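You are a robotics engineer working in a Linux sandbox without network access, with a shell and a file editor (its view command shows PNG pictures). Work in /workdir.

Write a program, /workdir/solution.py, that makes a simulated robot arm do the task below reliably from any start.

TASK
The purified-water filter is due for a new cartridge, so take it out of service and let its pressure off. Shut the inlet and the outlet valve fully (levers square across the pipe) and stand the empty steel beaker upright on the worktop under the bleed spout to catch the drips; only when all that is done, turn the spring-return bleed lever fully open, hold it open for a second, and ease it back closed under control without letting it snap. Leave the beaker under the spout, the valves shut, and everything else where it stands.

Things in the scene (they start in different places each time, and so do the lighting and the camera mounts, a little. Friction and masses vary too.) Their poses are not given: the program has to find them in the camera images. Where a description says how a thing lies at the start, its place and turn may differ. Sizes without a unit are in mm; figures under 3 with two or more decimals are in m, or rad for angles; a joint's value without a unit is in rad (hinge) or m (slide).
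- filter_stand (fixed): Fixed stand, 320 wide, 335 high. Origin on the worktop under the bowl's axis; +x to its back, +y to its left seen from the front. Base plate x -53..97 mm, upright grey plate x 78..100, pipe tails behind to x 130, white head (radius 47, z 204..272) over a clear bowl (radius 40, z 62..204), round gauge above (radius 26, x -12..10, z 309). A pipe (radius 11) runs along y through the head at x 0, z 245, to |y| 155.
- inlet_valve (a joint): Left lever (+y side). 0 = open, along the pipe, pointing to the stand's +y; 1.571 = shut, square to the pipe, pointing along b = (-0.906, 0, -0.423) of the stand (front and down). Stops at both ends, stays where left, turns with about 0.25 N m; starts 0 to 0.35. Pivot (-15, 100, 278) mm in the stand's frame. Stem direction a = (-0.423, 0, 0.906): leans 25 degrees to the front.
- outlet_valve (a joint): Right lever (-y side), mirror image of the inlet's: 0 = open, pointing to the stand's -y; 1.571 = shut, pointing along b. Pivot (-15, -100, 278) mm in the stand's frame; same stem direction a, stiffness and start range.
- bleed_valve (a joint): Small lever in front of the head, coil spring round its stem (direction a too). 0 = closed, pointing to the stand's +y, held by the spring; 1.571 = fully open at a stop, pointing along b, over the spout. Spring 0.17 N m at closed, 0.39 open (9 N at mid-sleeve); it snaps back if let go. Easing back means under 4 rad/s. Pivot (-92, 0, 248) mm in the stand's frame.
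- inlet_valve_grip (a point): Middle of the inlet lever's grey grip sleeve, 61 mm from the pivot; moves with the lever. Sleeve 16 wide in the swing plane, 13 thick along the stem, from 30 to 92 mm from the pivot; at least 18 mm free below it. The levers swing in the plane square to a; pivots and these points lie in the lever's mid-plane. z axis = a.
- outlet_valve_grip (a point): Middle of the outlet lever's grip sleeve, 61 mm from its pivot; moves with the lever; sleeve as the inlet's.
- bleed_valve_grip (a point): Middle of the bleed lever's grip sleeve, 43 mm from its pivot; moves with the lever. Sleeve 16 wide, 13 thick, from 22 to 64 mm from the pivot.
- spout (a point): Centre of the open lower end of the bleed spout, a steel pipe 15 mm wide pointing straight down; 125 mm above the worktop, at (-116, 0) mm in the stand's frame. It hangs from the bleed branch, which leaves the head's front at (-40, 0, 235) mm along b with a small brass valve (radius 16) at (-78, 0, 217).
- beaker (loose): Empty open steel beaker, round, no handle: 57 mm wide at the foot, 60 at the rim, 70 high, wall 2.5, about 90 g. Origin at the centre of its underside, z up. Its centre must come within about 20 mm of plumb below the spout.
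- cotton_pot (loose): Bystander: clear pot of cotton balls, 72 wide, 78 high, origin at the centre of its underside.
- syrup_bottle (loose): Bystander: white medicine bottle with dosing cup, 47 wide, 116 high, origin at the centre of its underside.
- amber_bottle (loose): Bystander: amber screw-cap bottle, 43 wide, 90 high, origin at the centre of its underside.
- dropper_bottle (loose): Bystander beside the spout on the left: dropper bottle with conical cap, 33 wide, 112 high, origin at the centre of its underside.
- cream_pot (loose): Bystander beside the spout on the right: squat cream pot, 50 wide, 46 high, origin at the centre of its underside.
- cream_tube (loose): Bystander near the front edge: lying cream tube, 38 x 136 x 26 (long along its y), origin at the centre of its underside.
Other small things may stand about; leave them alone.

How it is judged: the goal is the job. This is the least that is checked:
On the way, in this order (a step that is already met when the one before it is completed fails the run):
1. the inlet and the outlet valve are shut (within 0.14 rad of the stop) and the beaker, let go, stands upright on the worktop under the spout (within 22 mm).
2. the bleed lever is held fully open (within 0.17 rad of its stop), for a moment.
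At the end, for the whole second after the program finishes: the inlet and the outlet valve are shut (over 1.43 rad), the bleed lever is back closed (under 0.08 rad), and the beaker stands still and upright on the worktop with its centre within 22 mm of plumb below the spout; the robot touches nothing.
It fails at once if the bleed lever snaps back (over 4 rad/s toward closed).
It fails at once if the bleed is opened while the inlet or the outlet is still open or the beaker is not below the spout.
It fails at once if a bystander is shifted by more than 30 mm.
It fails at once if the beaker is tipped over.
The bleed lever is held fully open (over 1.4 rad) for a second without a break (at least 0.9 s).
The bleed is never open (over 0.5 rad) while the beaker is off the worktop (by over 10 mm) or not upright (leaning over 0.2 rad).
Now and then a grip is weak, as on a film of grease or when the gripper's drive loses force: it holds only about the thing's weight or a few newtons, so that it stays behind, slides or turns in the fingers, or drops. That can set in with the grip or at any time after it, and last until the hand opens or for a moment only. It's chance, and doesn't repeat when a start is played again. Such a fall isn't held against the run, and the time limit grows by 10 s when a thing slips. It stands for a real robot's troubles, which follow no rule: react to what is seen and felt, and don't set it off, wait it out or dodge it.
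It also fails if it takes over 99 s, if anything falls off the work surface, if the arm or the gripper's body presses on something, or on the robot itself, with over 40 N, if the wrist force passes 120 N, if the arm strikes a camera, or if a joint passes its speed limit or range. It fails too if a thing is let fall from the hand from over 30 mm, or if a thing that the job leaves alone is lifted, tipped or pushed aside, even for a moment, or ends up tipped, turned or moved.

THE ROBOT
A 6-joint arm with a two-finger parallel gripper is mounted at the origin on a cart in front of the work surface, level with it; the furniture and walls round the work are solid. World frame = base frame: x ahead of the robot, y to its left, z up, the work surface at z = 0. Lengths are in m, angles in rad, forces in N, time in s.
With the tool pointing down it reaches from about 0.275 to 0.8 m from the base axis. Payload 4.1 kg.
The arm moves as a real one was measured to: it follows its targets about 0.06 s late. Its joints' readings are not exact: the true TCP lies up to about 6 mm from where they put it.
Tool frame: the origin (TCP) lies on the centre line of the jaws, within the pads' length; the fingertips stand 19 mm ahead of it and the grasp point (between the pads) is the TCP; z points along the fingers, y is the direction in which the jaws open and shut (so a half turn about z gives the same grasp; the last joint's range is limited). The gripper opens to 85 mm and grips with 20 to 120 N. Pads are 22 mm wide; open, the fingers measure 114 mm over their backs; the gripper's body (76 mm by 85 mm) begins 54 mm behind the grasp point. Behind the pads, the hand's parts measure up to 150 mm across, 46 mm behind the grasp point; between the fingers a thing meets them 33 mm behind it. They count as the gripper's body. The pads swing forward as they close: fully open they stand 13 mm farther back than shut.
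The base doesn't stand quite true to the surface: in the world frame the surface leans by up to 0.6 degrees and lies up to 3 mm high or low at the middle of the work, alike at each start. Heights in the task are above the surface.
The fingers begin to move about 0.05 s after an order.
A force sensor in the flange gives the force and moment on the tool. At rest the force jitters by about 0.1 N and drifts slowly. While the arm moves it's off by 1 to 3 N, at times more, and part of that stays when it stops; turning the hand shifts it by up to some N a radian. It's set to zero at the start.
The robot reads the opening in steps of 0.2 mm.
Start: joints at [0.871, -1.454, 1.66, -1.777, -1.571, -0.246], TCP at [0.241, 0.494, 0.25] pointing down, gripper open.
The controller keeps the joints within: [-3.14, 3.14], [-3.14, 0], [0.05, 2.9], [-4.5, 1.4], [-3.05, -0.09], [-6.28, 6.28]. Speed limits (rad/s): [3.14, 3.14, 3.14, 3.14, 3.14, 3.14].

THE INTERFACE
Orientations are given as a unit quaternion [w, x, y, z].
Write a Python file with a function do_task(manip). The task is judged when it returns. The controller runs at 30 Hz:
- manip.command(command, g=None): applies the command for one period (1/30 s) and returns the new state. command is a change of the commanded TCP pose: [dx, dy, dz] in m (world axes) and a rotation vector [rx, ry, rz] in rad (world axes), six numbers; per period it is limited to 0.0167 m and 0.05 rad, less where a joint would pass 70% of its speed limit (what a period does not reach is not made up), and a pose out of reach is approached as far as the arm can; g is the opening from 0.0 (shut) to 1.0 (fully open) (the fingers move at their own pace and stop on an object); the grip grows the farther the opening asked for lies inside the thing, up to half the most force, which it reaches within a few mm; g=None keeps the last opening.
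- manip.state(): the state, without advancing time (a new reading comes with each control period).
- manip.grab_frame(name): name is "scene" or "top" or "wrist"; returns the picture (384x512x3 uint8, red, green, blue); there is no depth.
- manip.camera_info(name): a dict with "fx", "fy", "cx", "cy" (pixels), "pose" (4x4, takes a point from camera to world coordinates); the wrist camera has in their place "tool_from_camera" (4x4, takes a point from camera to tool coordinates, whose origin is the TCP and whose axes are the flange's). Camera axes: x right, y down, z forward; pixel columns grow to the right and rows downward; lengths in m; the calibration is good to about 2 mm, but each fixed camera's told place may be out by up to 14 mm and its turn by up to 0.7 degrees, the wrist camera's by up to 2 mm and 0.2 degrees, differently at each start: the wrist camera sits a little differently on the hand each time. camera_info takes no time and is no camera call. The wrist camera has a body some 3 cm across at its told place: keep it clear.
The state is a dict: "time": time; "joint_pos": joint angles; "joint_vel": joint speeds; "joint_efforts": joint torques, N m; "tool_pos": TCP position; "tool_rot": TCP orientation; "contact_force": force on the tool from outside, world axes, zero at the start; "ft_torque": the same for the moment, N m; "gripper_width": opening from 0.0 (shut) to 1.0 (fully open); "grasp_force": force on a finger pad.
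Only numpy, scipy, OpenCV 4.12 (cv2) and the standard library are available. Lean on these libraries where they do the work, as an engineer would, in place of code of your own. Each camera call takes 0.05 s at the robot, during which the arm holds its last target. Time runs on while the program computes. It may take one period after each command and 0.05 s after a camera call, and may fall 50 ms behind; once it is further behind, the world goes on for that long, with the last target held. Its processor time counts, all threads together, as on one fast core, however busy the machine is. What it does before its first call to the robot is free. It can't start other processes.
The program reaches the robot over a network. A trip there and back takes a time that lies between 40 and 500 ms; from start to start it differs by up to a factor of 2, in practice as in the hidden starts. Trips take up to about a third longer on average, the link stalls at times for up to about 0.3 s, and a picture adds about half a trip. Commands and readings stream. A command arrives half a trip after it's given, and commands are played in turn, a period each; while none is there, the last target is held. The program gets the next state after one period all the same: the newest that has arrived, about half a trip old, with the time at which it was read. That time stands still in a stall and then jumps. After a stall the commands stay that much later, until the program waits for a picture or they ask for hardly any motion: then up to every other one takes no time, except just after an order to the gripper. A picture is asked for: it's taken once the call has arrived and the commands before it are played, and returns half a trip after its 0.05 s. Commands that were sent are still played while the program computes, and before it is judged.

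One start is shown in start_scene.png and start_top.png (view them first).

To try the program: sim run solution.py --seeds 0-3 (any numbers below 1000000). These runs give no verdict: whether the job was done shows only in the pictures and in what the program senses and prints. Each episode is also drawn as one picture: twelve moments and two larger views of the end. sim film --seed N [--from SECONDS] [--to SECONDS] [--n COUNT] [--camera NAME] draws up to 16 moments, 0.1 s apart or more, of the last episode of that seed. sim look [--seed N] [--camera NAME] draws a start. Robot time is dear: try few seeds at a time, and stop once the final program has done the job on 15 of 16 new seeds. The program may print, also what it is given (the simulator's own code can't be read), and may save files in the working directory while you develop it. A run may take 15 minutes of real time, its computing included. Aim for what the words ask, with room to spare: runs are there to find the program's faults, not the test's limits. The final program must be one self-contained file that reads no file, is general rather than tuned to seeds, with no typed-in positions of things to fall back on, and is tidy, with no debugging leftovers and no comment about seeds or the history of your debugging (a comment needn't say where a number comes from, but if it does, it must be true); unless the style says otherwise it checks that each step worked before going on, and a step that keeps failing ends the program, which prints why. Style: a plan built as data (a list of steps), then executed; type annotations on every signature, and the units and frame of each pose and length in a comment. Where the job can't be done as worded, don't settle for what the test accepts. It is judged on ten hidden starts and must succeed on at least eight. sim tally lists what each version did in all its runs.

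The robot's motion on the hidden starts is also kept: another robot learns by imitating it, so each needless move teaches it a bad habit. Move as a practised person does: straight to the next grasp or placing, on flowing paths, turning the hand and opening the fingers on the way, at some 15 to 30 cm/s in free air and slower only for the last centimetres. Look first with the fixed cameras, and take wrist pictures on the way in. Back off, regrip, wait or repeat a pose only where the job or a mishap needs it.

View /workdir/start_scene.png

View /workdir/start_top.png

```bash
cd /workdir; ls -la; sim --help; sim run --help; sim look --help; sim film --help; nproc; python -V; pip list 2>/dev/null
```

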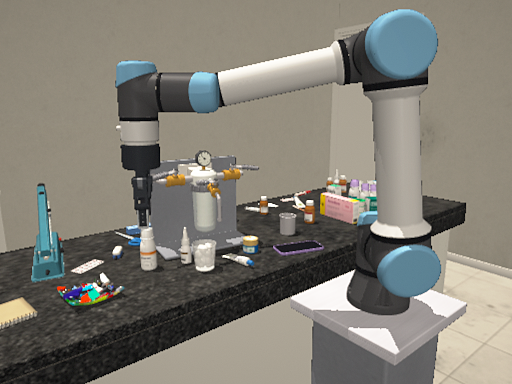

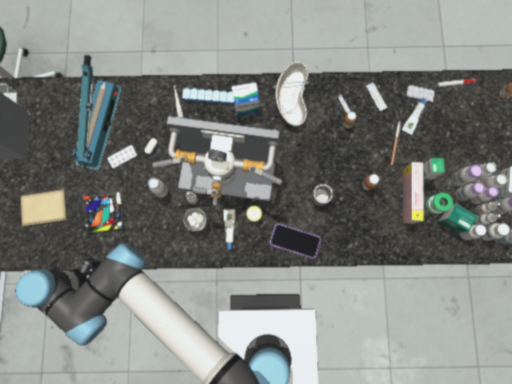

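```text
total 524
drwxr-xr-x  3 agent agent   4096 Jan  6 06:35 .
drwxr-xr-x 23 root  root    4096 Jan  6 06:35 ..
drwxr-xr-x  2 agent agent   4096 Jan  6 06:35 pics
-rw-r--r--  1 agent agent 279086 Jan  1  1970 start_scene.png
-rw-r--r--  1 agent agent 238699 Jan  1  1970 start_top.png
usage: sim [-h] {run,look,film,tally} ...

positional arguments:
  {run,look,film,tally}

options:
  -h, --help            show this help message and exit
usage: sim run [-h] [--seeds SEEDS] [--film] program

positional arguments:
  program

options:
  -h, --help     show this help message and exit
  --seeds SEEDS
  --film
usage: sim look [-h] [--seed SEED] [--camera CAMERA]

options:
  -h, --help       show this help message and exit
  --seed SEED
  --camera CAMERA
usage: sim film [-h] [--seed SEED] [--from START] [--to STOP] [--n N]
                [--camera CAMERA]

options:
  -h, --help       show this help message and exit
  --seed SEED
  --from START
  --to STOP
  --n N
  --camera CAMERA
4
Python 3.13.15
```

```bash
cd /workdir; for s in 0 1 2 3; do sim look --seed $s; done; sim look --seed 0 --camera wrist; ls -la pics; sim tally; python -c "import cv2,scipy,numpy;print(cv2.__version__,scipy.__version__,numpy.__version__)"; python -c "import matplotlib"; python -c "import PIL"
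```

```text
picture: /workdir/pics/look_1.png
picture: /workdir/pics/look_2.png
picture: /workdir/pics/look_3.png
picture: /workdir/pics/look_4.png
picture: /workdir/pics/look_5.png
total 1432
drwxr-xr-x 2 agent agent   4096 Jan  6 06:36 .
drwxr-xr-x 3 agent agent   4096 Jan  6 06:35 ..
-rw-r--r-- 1 agent agent 273870 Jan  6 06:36 look_1.png
-rw-r--r-- 1 agent agent 279748 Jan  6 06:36 look_2.png
-rw-r--r-- 1 agent agent 283006 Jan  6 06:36 look_3.png
-rw-r--r-- 1 agent agent 281184 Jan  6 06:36 look_4.png
-rw-r--r-- 1 agent agent 328673 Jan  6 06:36 look_5.png
no runs yet
4.12.0 1.16.1 2.3.5
Traceback (most recent call last):
  File "<string>", line 1, in <module>
    import matplotlib
ModuleNotFoundError: No module named 'matplotlib'
```

```bash
cd /workdir; for s in 0 1 2 3; do sim look --seed $s --camera top; done; python -c "
import cv2,numpy as np
r=lambda i:cv2.imread(f'pics/look_{i}.png')
print(r(1).shape)
cv2.imwrite('m.png',np.vstack([np.hstack([r(i),r(i+5)]) for i in (1,2,3,4)]))"
```

View /workdir/m.png

View /workdir/pics/look_5.png

```text
picture: /workdir/pics/look_6.png
picture: /workdir/pics/look_7.png
picture: /workdir/pics/look_8.png
picture: /workdir/pics/look_9.png
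(384, 512, 3)
```

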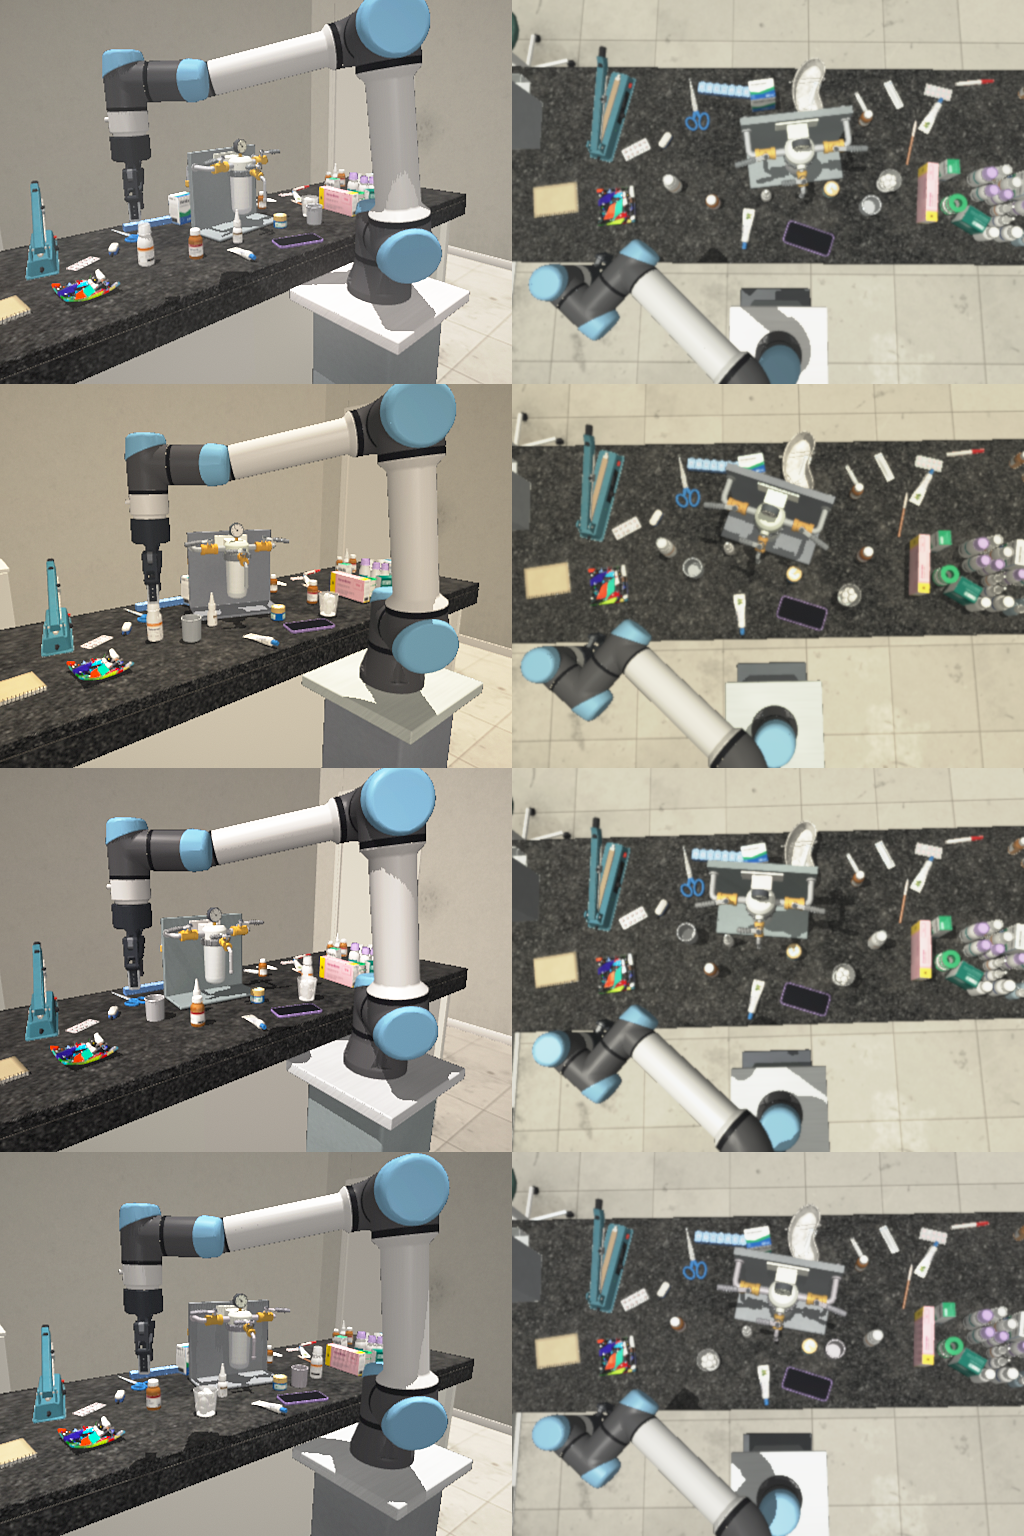

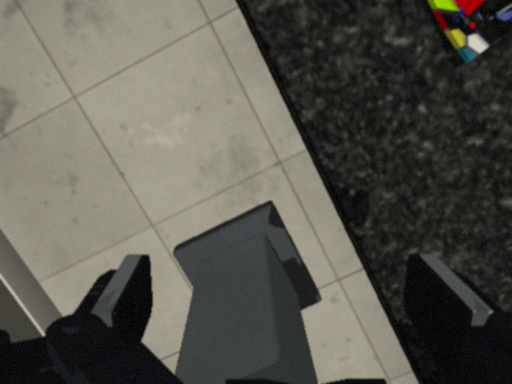

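```bash
cd /workdir; mkdir -p d; cat > probe.py <<'E'
import numpy as np, cv2, pickle, os, time
def do_task(m):
    n=len([f for f in os.listdir('d') if f.startswith('p')])
    out={}
    s=m.state(); out['s']=s
    for c in ('scene','top','wrist'):
        out[c]=(m.grab_frame(c),m.camera_info(c)); print(c,m.state()['time'])
    if n==0:
        np.set_printoptions(precision=4,suppress=True)
        print(s)
        for c in ('scene','top','wrist'): print(out[c][1])
    pickle.dump(out,open(f'd/p{n}.pkl','wb'))
E
sim run probe.py --seeds 0-3; ls d pics
```

```text
seed 0: ran (1.79 s)
  peaks (forces smoothed over 0.04 s; joint_speed as a share of its limit): {'wrist_N': 0.01, 'joint_speed': 0.0}
  printed:
    scene 0.1167
    top 0.2583
    wrist 0.45
    {'time': 0.0, 'joint_pos': array([ 0.8709, -1.4535,  1.66  , -1.7773, -1.5708, -0.2462]), 'joint_vel': array([ 0.0016, -0.001 , -0.0031, -0.0013, -0.0029, -0.0001]), 'joint_efforts': array([  0.0957, -28.188 , -22.6357,  -2.5145,  -0.0006,   0.0019]), 'tool_pos': array([0.2411, 0.4943, 0.2503]), 'tool_rot': array([ 0.    ,  0.848 ,  0.5299, -0.    ]), 'contact_force': array([0., 0., 0.]), 'ft_torque': array([-0.0001, -0.0013,  0.0008]), 'grasp_force': 0.0, 'gripper_width': 1.0001405152224825}
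    {'fx': 391.1640874921129, 'fy': 391.1640874921129, 'cx': 251.7662740059291, 'cy': 190.9641546217623, 'pose': array([[-0.6365, -0.1545,  0.7557, -0.5031],
           [-0.7705,  0.1715, -0.6139,  0.7825],
           [-0.0348, -0.973 , -0.2282,  0.4637],
           [ 0.    ,  0.    ,  0.    ,  1.    ]])}
    {'fx': 432.8006478042075, 'fy': 432.8006478042075, 'cx': 258.6295728674741, 'cy': 189.2000176176798, 'pose': array([[-0.0031, -0.9848,  0.1736,  0.2889],
           [-1.    ,  0.0036,  0.0025,  0.0228],
           [-0.0031, -0.1736, -0.9848,  1.475 ],
           [ 0.    ,  0.    ,  0.    ,  1.    ]])}
    {'fx': 422.4734168748591, 'fy': 422.4734168748591, 'cx': 242.56787624946688, 'cy': 184.82223466888655, 'tool_from_camera': array([[-0.    , -0.9642, -0.2653,  0.0662],
           [ 1.    , -0.0003,  0.0009, -0.0116],
           [-0.001 , -0.2653,  0.9642, -0.1243],
           [ 0.    ,  0.    ,  0.    ,  1.    ]])}
seed 1: ran (1.87 s)
  peaks (forces smoothed over 0.04 s; joint_speed as a share of its limit): {'wrist_N': 0.01, 'joint_speed': 0.0}
  printed:
    scene 0.1333
    top 0.325
    wrist 0.5333
    {'time': 0.0, 'joint_pos': array([ 0.8709, -1.4535,  1.66  , -1.7773, -1.5708, -0.2461]), 'joint_vel': array([-0.0006,  0.0006, -0.0027, -0.0001,  0.0033,  0.0027]), 'joint_efforts': array([  0.0968, -28.194 , -22.6334,  -2.5138,   0.0045,   0.0043]), 'tool_pos': array([0.2411, 0.4943, 0.2503]), 'tool_rot': array([-0.    ,  0.8481,  0.5299,  0.    ]), 'contact_force': array([0., 0., 0.]), 'ft_torque': array([0.0148, 0.0099, 0.0056]), 'grasp_force': 0.0, 'gripper_width': 1.0001405152224825}
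    {'fx': 391.1640874921129, 'fy': 391.1640874921129, 'cx': 251.7662740059291, 'cy': 190.9641546217623, 'pose': array([[-0.612 , -0.1703,  0.7723, -0.4835],
           [-0.7907,  0.1499, -0.5936,  0.8033],
           [-0.0146, -0.9739, -0.2264,  0.4589],
           [ 0.    ,  0.    ,  0.    ,  1.    ]])}
    {'fx': 432.8006478042075, 'fy': 432.8006478042075, 'cx': 258.6295728674741, 'cy': 189.2000176176798, 'pose': array([[-0.0188, -0.9885,  0.1501,  0.2788],
           [-0.9998,  0.0195,  0.0033,  0.0152],
           [-0.0062, -0.15  , -0.9887,  1.464 ],
           [ 0.    ,  0.    ,  0.    ,  1.    ]])}
    {'fx': 422.4734168748591, 'fy': 422.4734168748591, 'cx': 242.56787624946688, 'cy': 184.82223466888655, 'tool_from_camera': array([[-0.    , -0.9642, -0.2653,  0.0662],
           [ 1.    , -0.0003,  0.0009, -0.0116],
           [-0.001 , -0.2653,  0.9642, -0.1243],
           [ 0.    ,  0.    ,  0.    ,  1.    ]])}
seed 2: ran (1.93 s)
  peaks (forces smoothed over 0.04 s; joint_speed as a share of its limit): {'wrist_N': 0.01, 'joint_speed': 0.0}
  printed:
    scene 0.2333
    top 0.3917
    wrist 0.5917
    {'time': 0.0, 'joint_pos': array([ 0.8709, -1.4535,  1.66  , -1.7773, -1.5708, -0.2461]), 'joint_vel': array([-0.001 , -0.0014,  0.0022,  0.0012,  0.0018, -0.0025]), 'joint_efforts': array([  0.0958, -28.1981, -22.6359,  -2.5146,  -0.0002,  -0.0033]), 'tool_pos': array([0.2411, 0.4943, 0.2503]), 'tool_rot': array([ 0.    ,  0.848 ,  0.5299, -0.    ]), 'contact_force': array([0., 0., 0.]), 'ft_torque': array([-0.0002,  0.0021,  0.0016]), 'grasp_force': 0.0, 'gripper_width': 1.0001405152224825}
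    {'fx': 391.1640874921129, 'fy': 391.1640874921129, 'cx': 251.7662740059291, 'cy': 190.9641546217623, 'pose': array([[-0.6203, -0.1778,  0.7639, -0.5104],
           [-0.7843,  0.1517, -0.6015,  0.7887],
           [-0.0089, -0.9723, -0.2336,  0.4643],
           [ 0.    ,  0.    ,  0.    ,  1.    ]])}
    {'fx': 432.8006478042075, 'fy': 432.8006478042075, 'cx': 258.6295728674741, 'cy': 189.2000176176798, 'pose': array([[-0.0303, -0.9844,  0.1732,  0.2719],
           [-0.9994,  0.0324,  0.0092,  0.0037],
           [-0.0147, -0.1728, -0.9848,  1.5018],
           [ 0.    ,  0.    ,  0.    ,  1.    ]])}
    {'fx': 422.4734168748591, 'fy': 422.4734168748591, 'cx': 242.56787624946688, 'cy': 184.82223466888655, 'tool_from_camera': array([[-0.    , -0.9642, -0.2653,  0.0662],
           [ 1.    , -0.0003,  0.0009, -0.0116],
           [-0.001 , -0.2653,  0.9642, -0.1243],
           [ 0.    ,  0.    ,  0.    ,  1.    ]])}
seed 3: ran (1.75 s)
  peaks (forces smoothed over 0.04 s; joint_speed as a share of its limit): {'wrist_N': 0.01, 'joint_speed': 0.0}
  printed:
    scene 0.1167
    top 0.275
    wrist 0.4167
    {'time': 0.0, 'joint_pos': array([ 0.8709, -1.4535,  1.66  , -1.7773, -1.5708, -0.2461]), 'joint_vel': array([-0.0016,  0.0016,  0.0005,  0.0019, -0.0009, -0.0018]), 'joint_efforts': array([  0.0919, -28.205 , -22.6369,  -2.5094,   0.002 ,  -0.0007]), 'tool_pos': array([0.2411, 0.4943, 0.2503]), 'tool_rot': array([-0.    ,  0.848 ,  0.5299, -0.    ]), 'contact_force': array([0., 0., 0.]), 'ft_torque': array([-0.0116,  0.0018,  0.0089]), 'grasp_force': 0.0, 'gripper_width': 1.0001405152224825}
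    {'fx': 391.1640874921129, 'fy': 391.1640874921129, 'cx': 251.7662740059291, 'cy': 190.9641546217623, 'pose': array([[-0.6081, -0.1831,  0.7724, -0.4982],
           [-0.7936,  0.1177, -0.5969,  0.8021],
           [ 0.0184, -0.976 , -0.2169,  0.4693],
           [ 0.    ,  0.    ,  0.    ,  1.    ]])}
    {'fx': 432.8006478042075, 'fy': 432.8006478042075, 'cx': 258.6295728674741, 'cy': 189.2000176176798, 'pose': array([[-0.012 , -0.9875,  0.157 ,  0.2863],
           [-0.9999,  0.0127,  0.003 ,  0.0038],
           [-0.0049, -0.157 , -0.9876,  1.4951],
           [ 0.    ,  0.    ,  0.    ,  1.    ]])}
    {'fx': 422.4734168748591, 'fy': 422.4734168748591, 'cx': 242.56787624946688, 'cy': 184.82223466888655, 'tool_from_camera': array([[-0.    , -0.9642, -0.2653,  0.0662],
           [ 1.    , -0.0003,  0.0009, -0.0116],
           [-0.001 , -0.2653,  0.9642, -0.1243],
           [ 0.    ,  0.    ,  0.    ,  1.    ]])}
4 run
d:
p0.pkl

pics:
look_1.png
look_2.png
look_3.png
look_4.png
look_5.png
look_6.png
look_7.png
look_8.png
look_9.png
```

```bash
cd /workdir; for s in 4 5 6 7 8 9 10 11 12 13 14 15; do sim look --seed $s --camera top >/dev/null; done; python -c "
import cv2,numpy as np
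r=lambda i:cv2.resize(cv2.imread(f'pics/look_{i}.png')[70:280,120:420],None,fx=1.7,fy=1.7,interpolation=cv2.INTER_CUBIC)
cv2.imwrite('m.png',np.vstack([np.hstack([r(10+3*i+j) for j in range(3)]) for i in range(4)]))
import pickle
p=pickle.load(open('d/p0.pkl','rb'))
a=cv2.resize(p['top'][0][70:280,120:420,::-1],None,fx=4,fy=4,interpolation=cv2.INTER_CUBIC)
b=cv2.resize(p['scene'][0][120:290,110:410,::-1],None,fx=4,fy=4,interpolation=cv2.INTER_CUBIC)
cv2.imwrite('m2.png',np.vstack([a,b]))
"
```

View /workdir/m.png

View /workdir/m2.png

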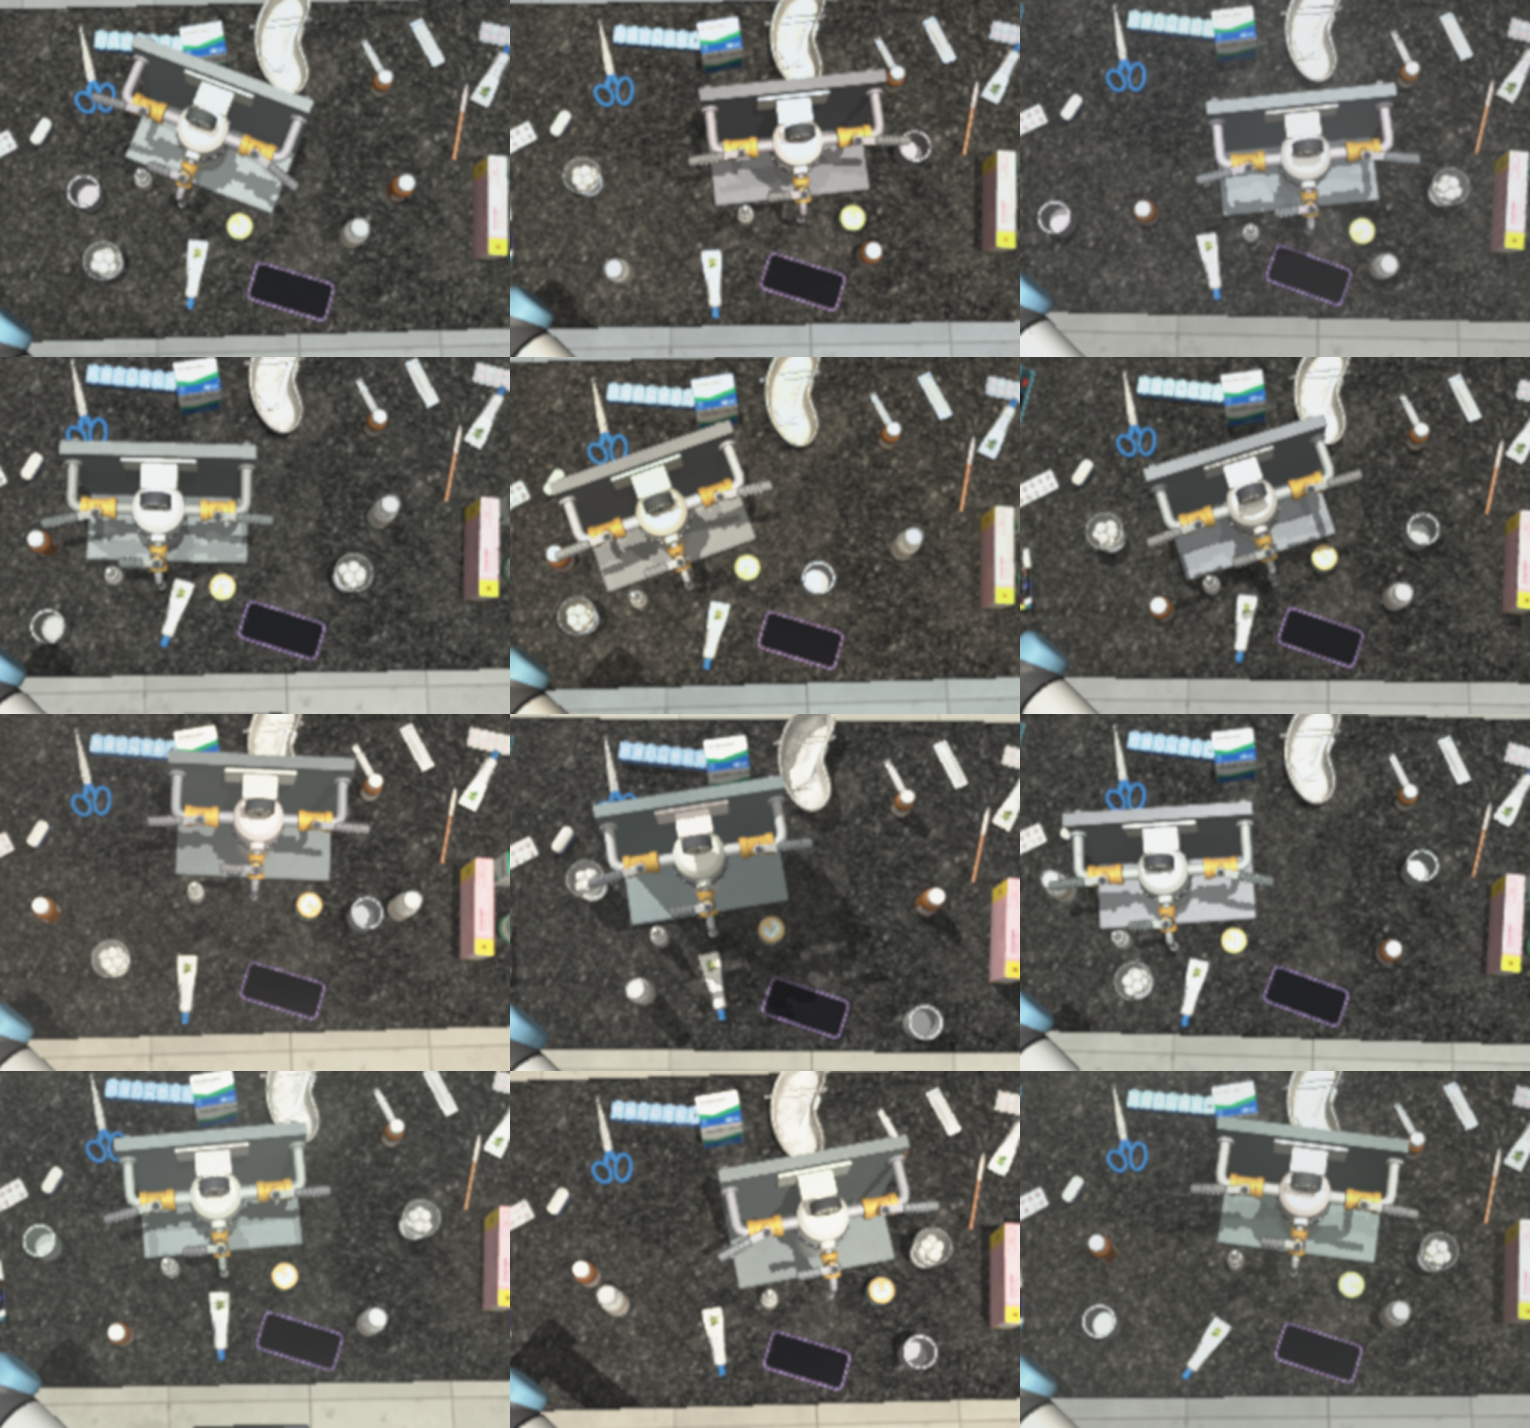

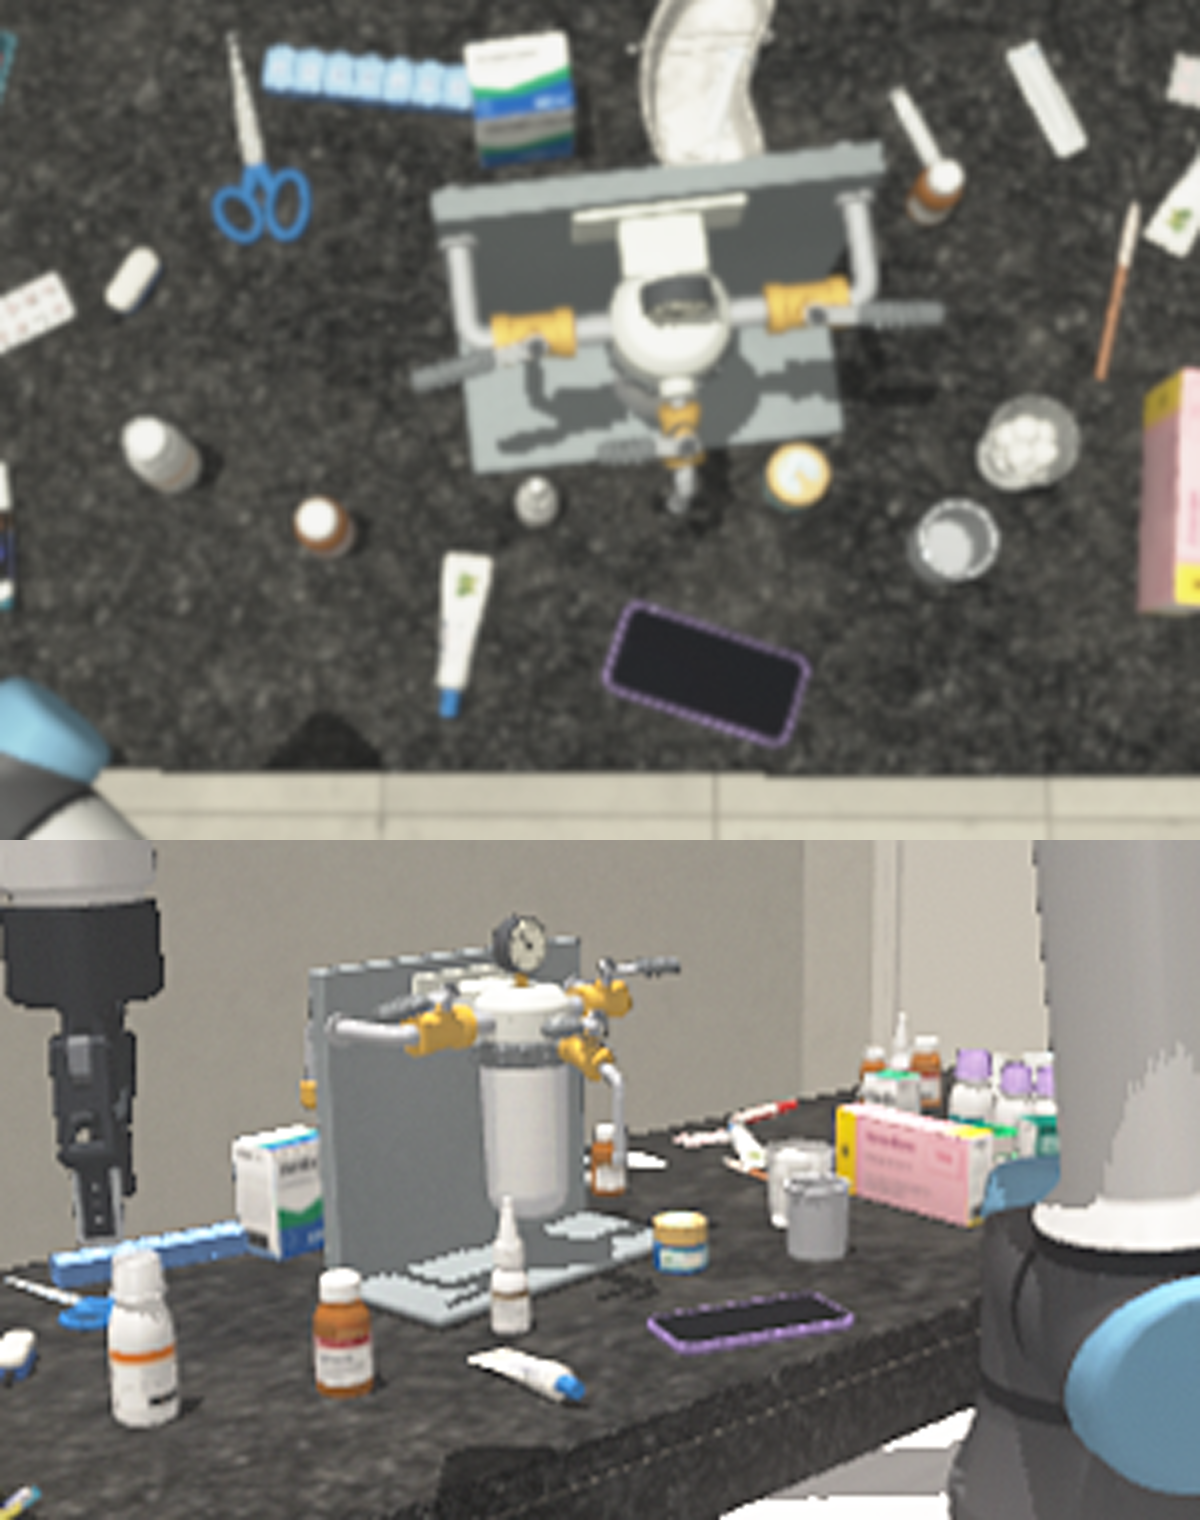

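```bash
cd /workdir; mkdir -p L; time (for s in $(seq 0 79); do f=$(sim look --seed $s --camera top | cut -d' ' -f2); mv $f L/top$s.png; done)
cat > mkset.py <<'E'
import cv2,numpy as np,pickle,glob
p=pickle.load(open('d/p0.pkl','rb')); ref,info=p['top']
K=np.array([[info['fx'],0,info['cx']],[0,info['fy'],info['cy']],[0,0,1]]);T=info['pose']
sift=cv2.SIFT_create(contrastThreshold=0.005)
g=lambda im:cv2.resize(cv2.cvtColor(im,cv2.COLOR_RGB2GRAY),None,fx=2,fy=2,interpolation=cv2.INTER_CUBIC)
k0,d0=sift.detectAndCompute(g(ref),None)
uv0=(np.array([k.pt for k in k0])-.5)/2
r=(T[:3,:3]@np.linalg.inv(K)@np.c_[uv0,np.ones(len(uv0))].T).T
X=T[:3,3]-r*(T[2,3]/r[:,2:])
ok=(X[:,0]>.31)&(X[:,0]<.88)
out={}
for s in range(len(glob.glob('L/top*'))):
    im=cv2.imread(f'L/top{s}.png')[:,:,::-1].copy()
    k,d=sift.detectAndCompute(g(im),None)
    m=[a for a,b in cv2.BFMatcher().knnMatch(d0,d,k=2) if a.distance<.75*b.distance and ok[a.queryIdx]]
    P=X[[a.queryIdx for a in m]];U=(np.array([k[a.trainIdx].pt for a in m])-.5)/2
    Ti=np.linalg.inv(T)
    _,rv,tv,inl=cv2.solvePnPRansac(P,U,K,None,cv2.Rodrigues(Ti[:3,:3])[0],Ti[:3,3].copy().reshape(3,1),True,reprojectionError=.7)
    M=np.eye(4);M[:3,:3]=cv2.Rodrigues(rv)[0];M[:3,3]=tv.ravel();M=np.linalg.inv(M)
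    if s<6:print(s,len(inl),M[:3,3].round(3))
    out[s]=(im,dict(info,pose=M))
pickle.dump(out,open('d/tops.pkl','wb'))
print(np.abs(out[0][0].astype(int)-ref).mean())
E
python mkset.py
```

```text
0 3939 [0.289 0.023 1.475]
1 323 [0.334 0.01  1.477]
2 232 [0.321 0.008 1.502]
3 258 [0.333 0.007 1.503]
4 205 [0.338 0.008 1.477]
5 1897 [0.269 0.01  1.503]
0.3077307807074653

real	6m14.575s
user	0m4.165s
sys	0m1.441s
```

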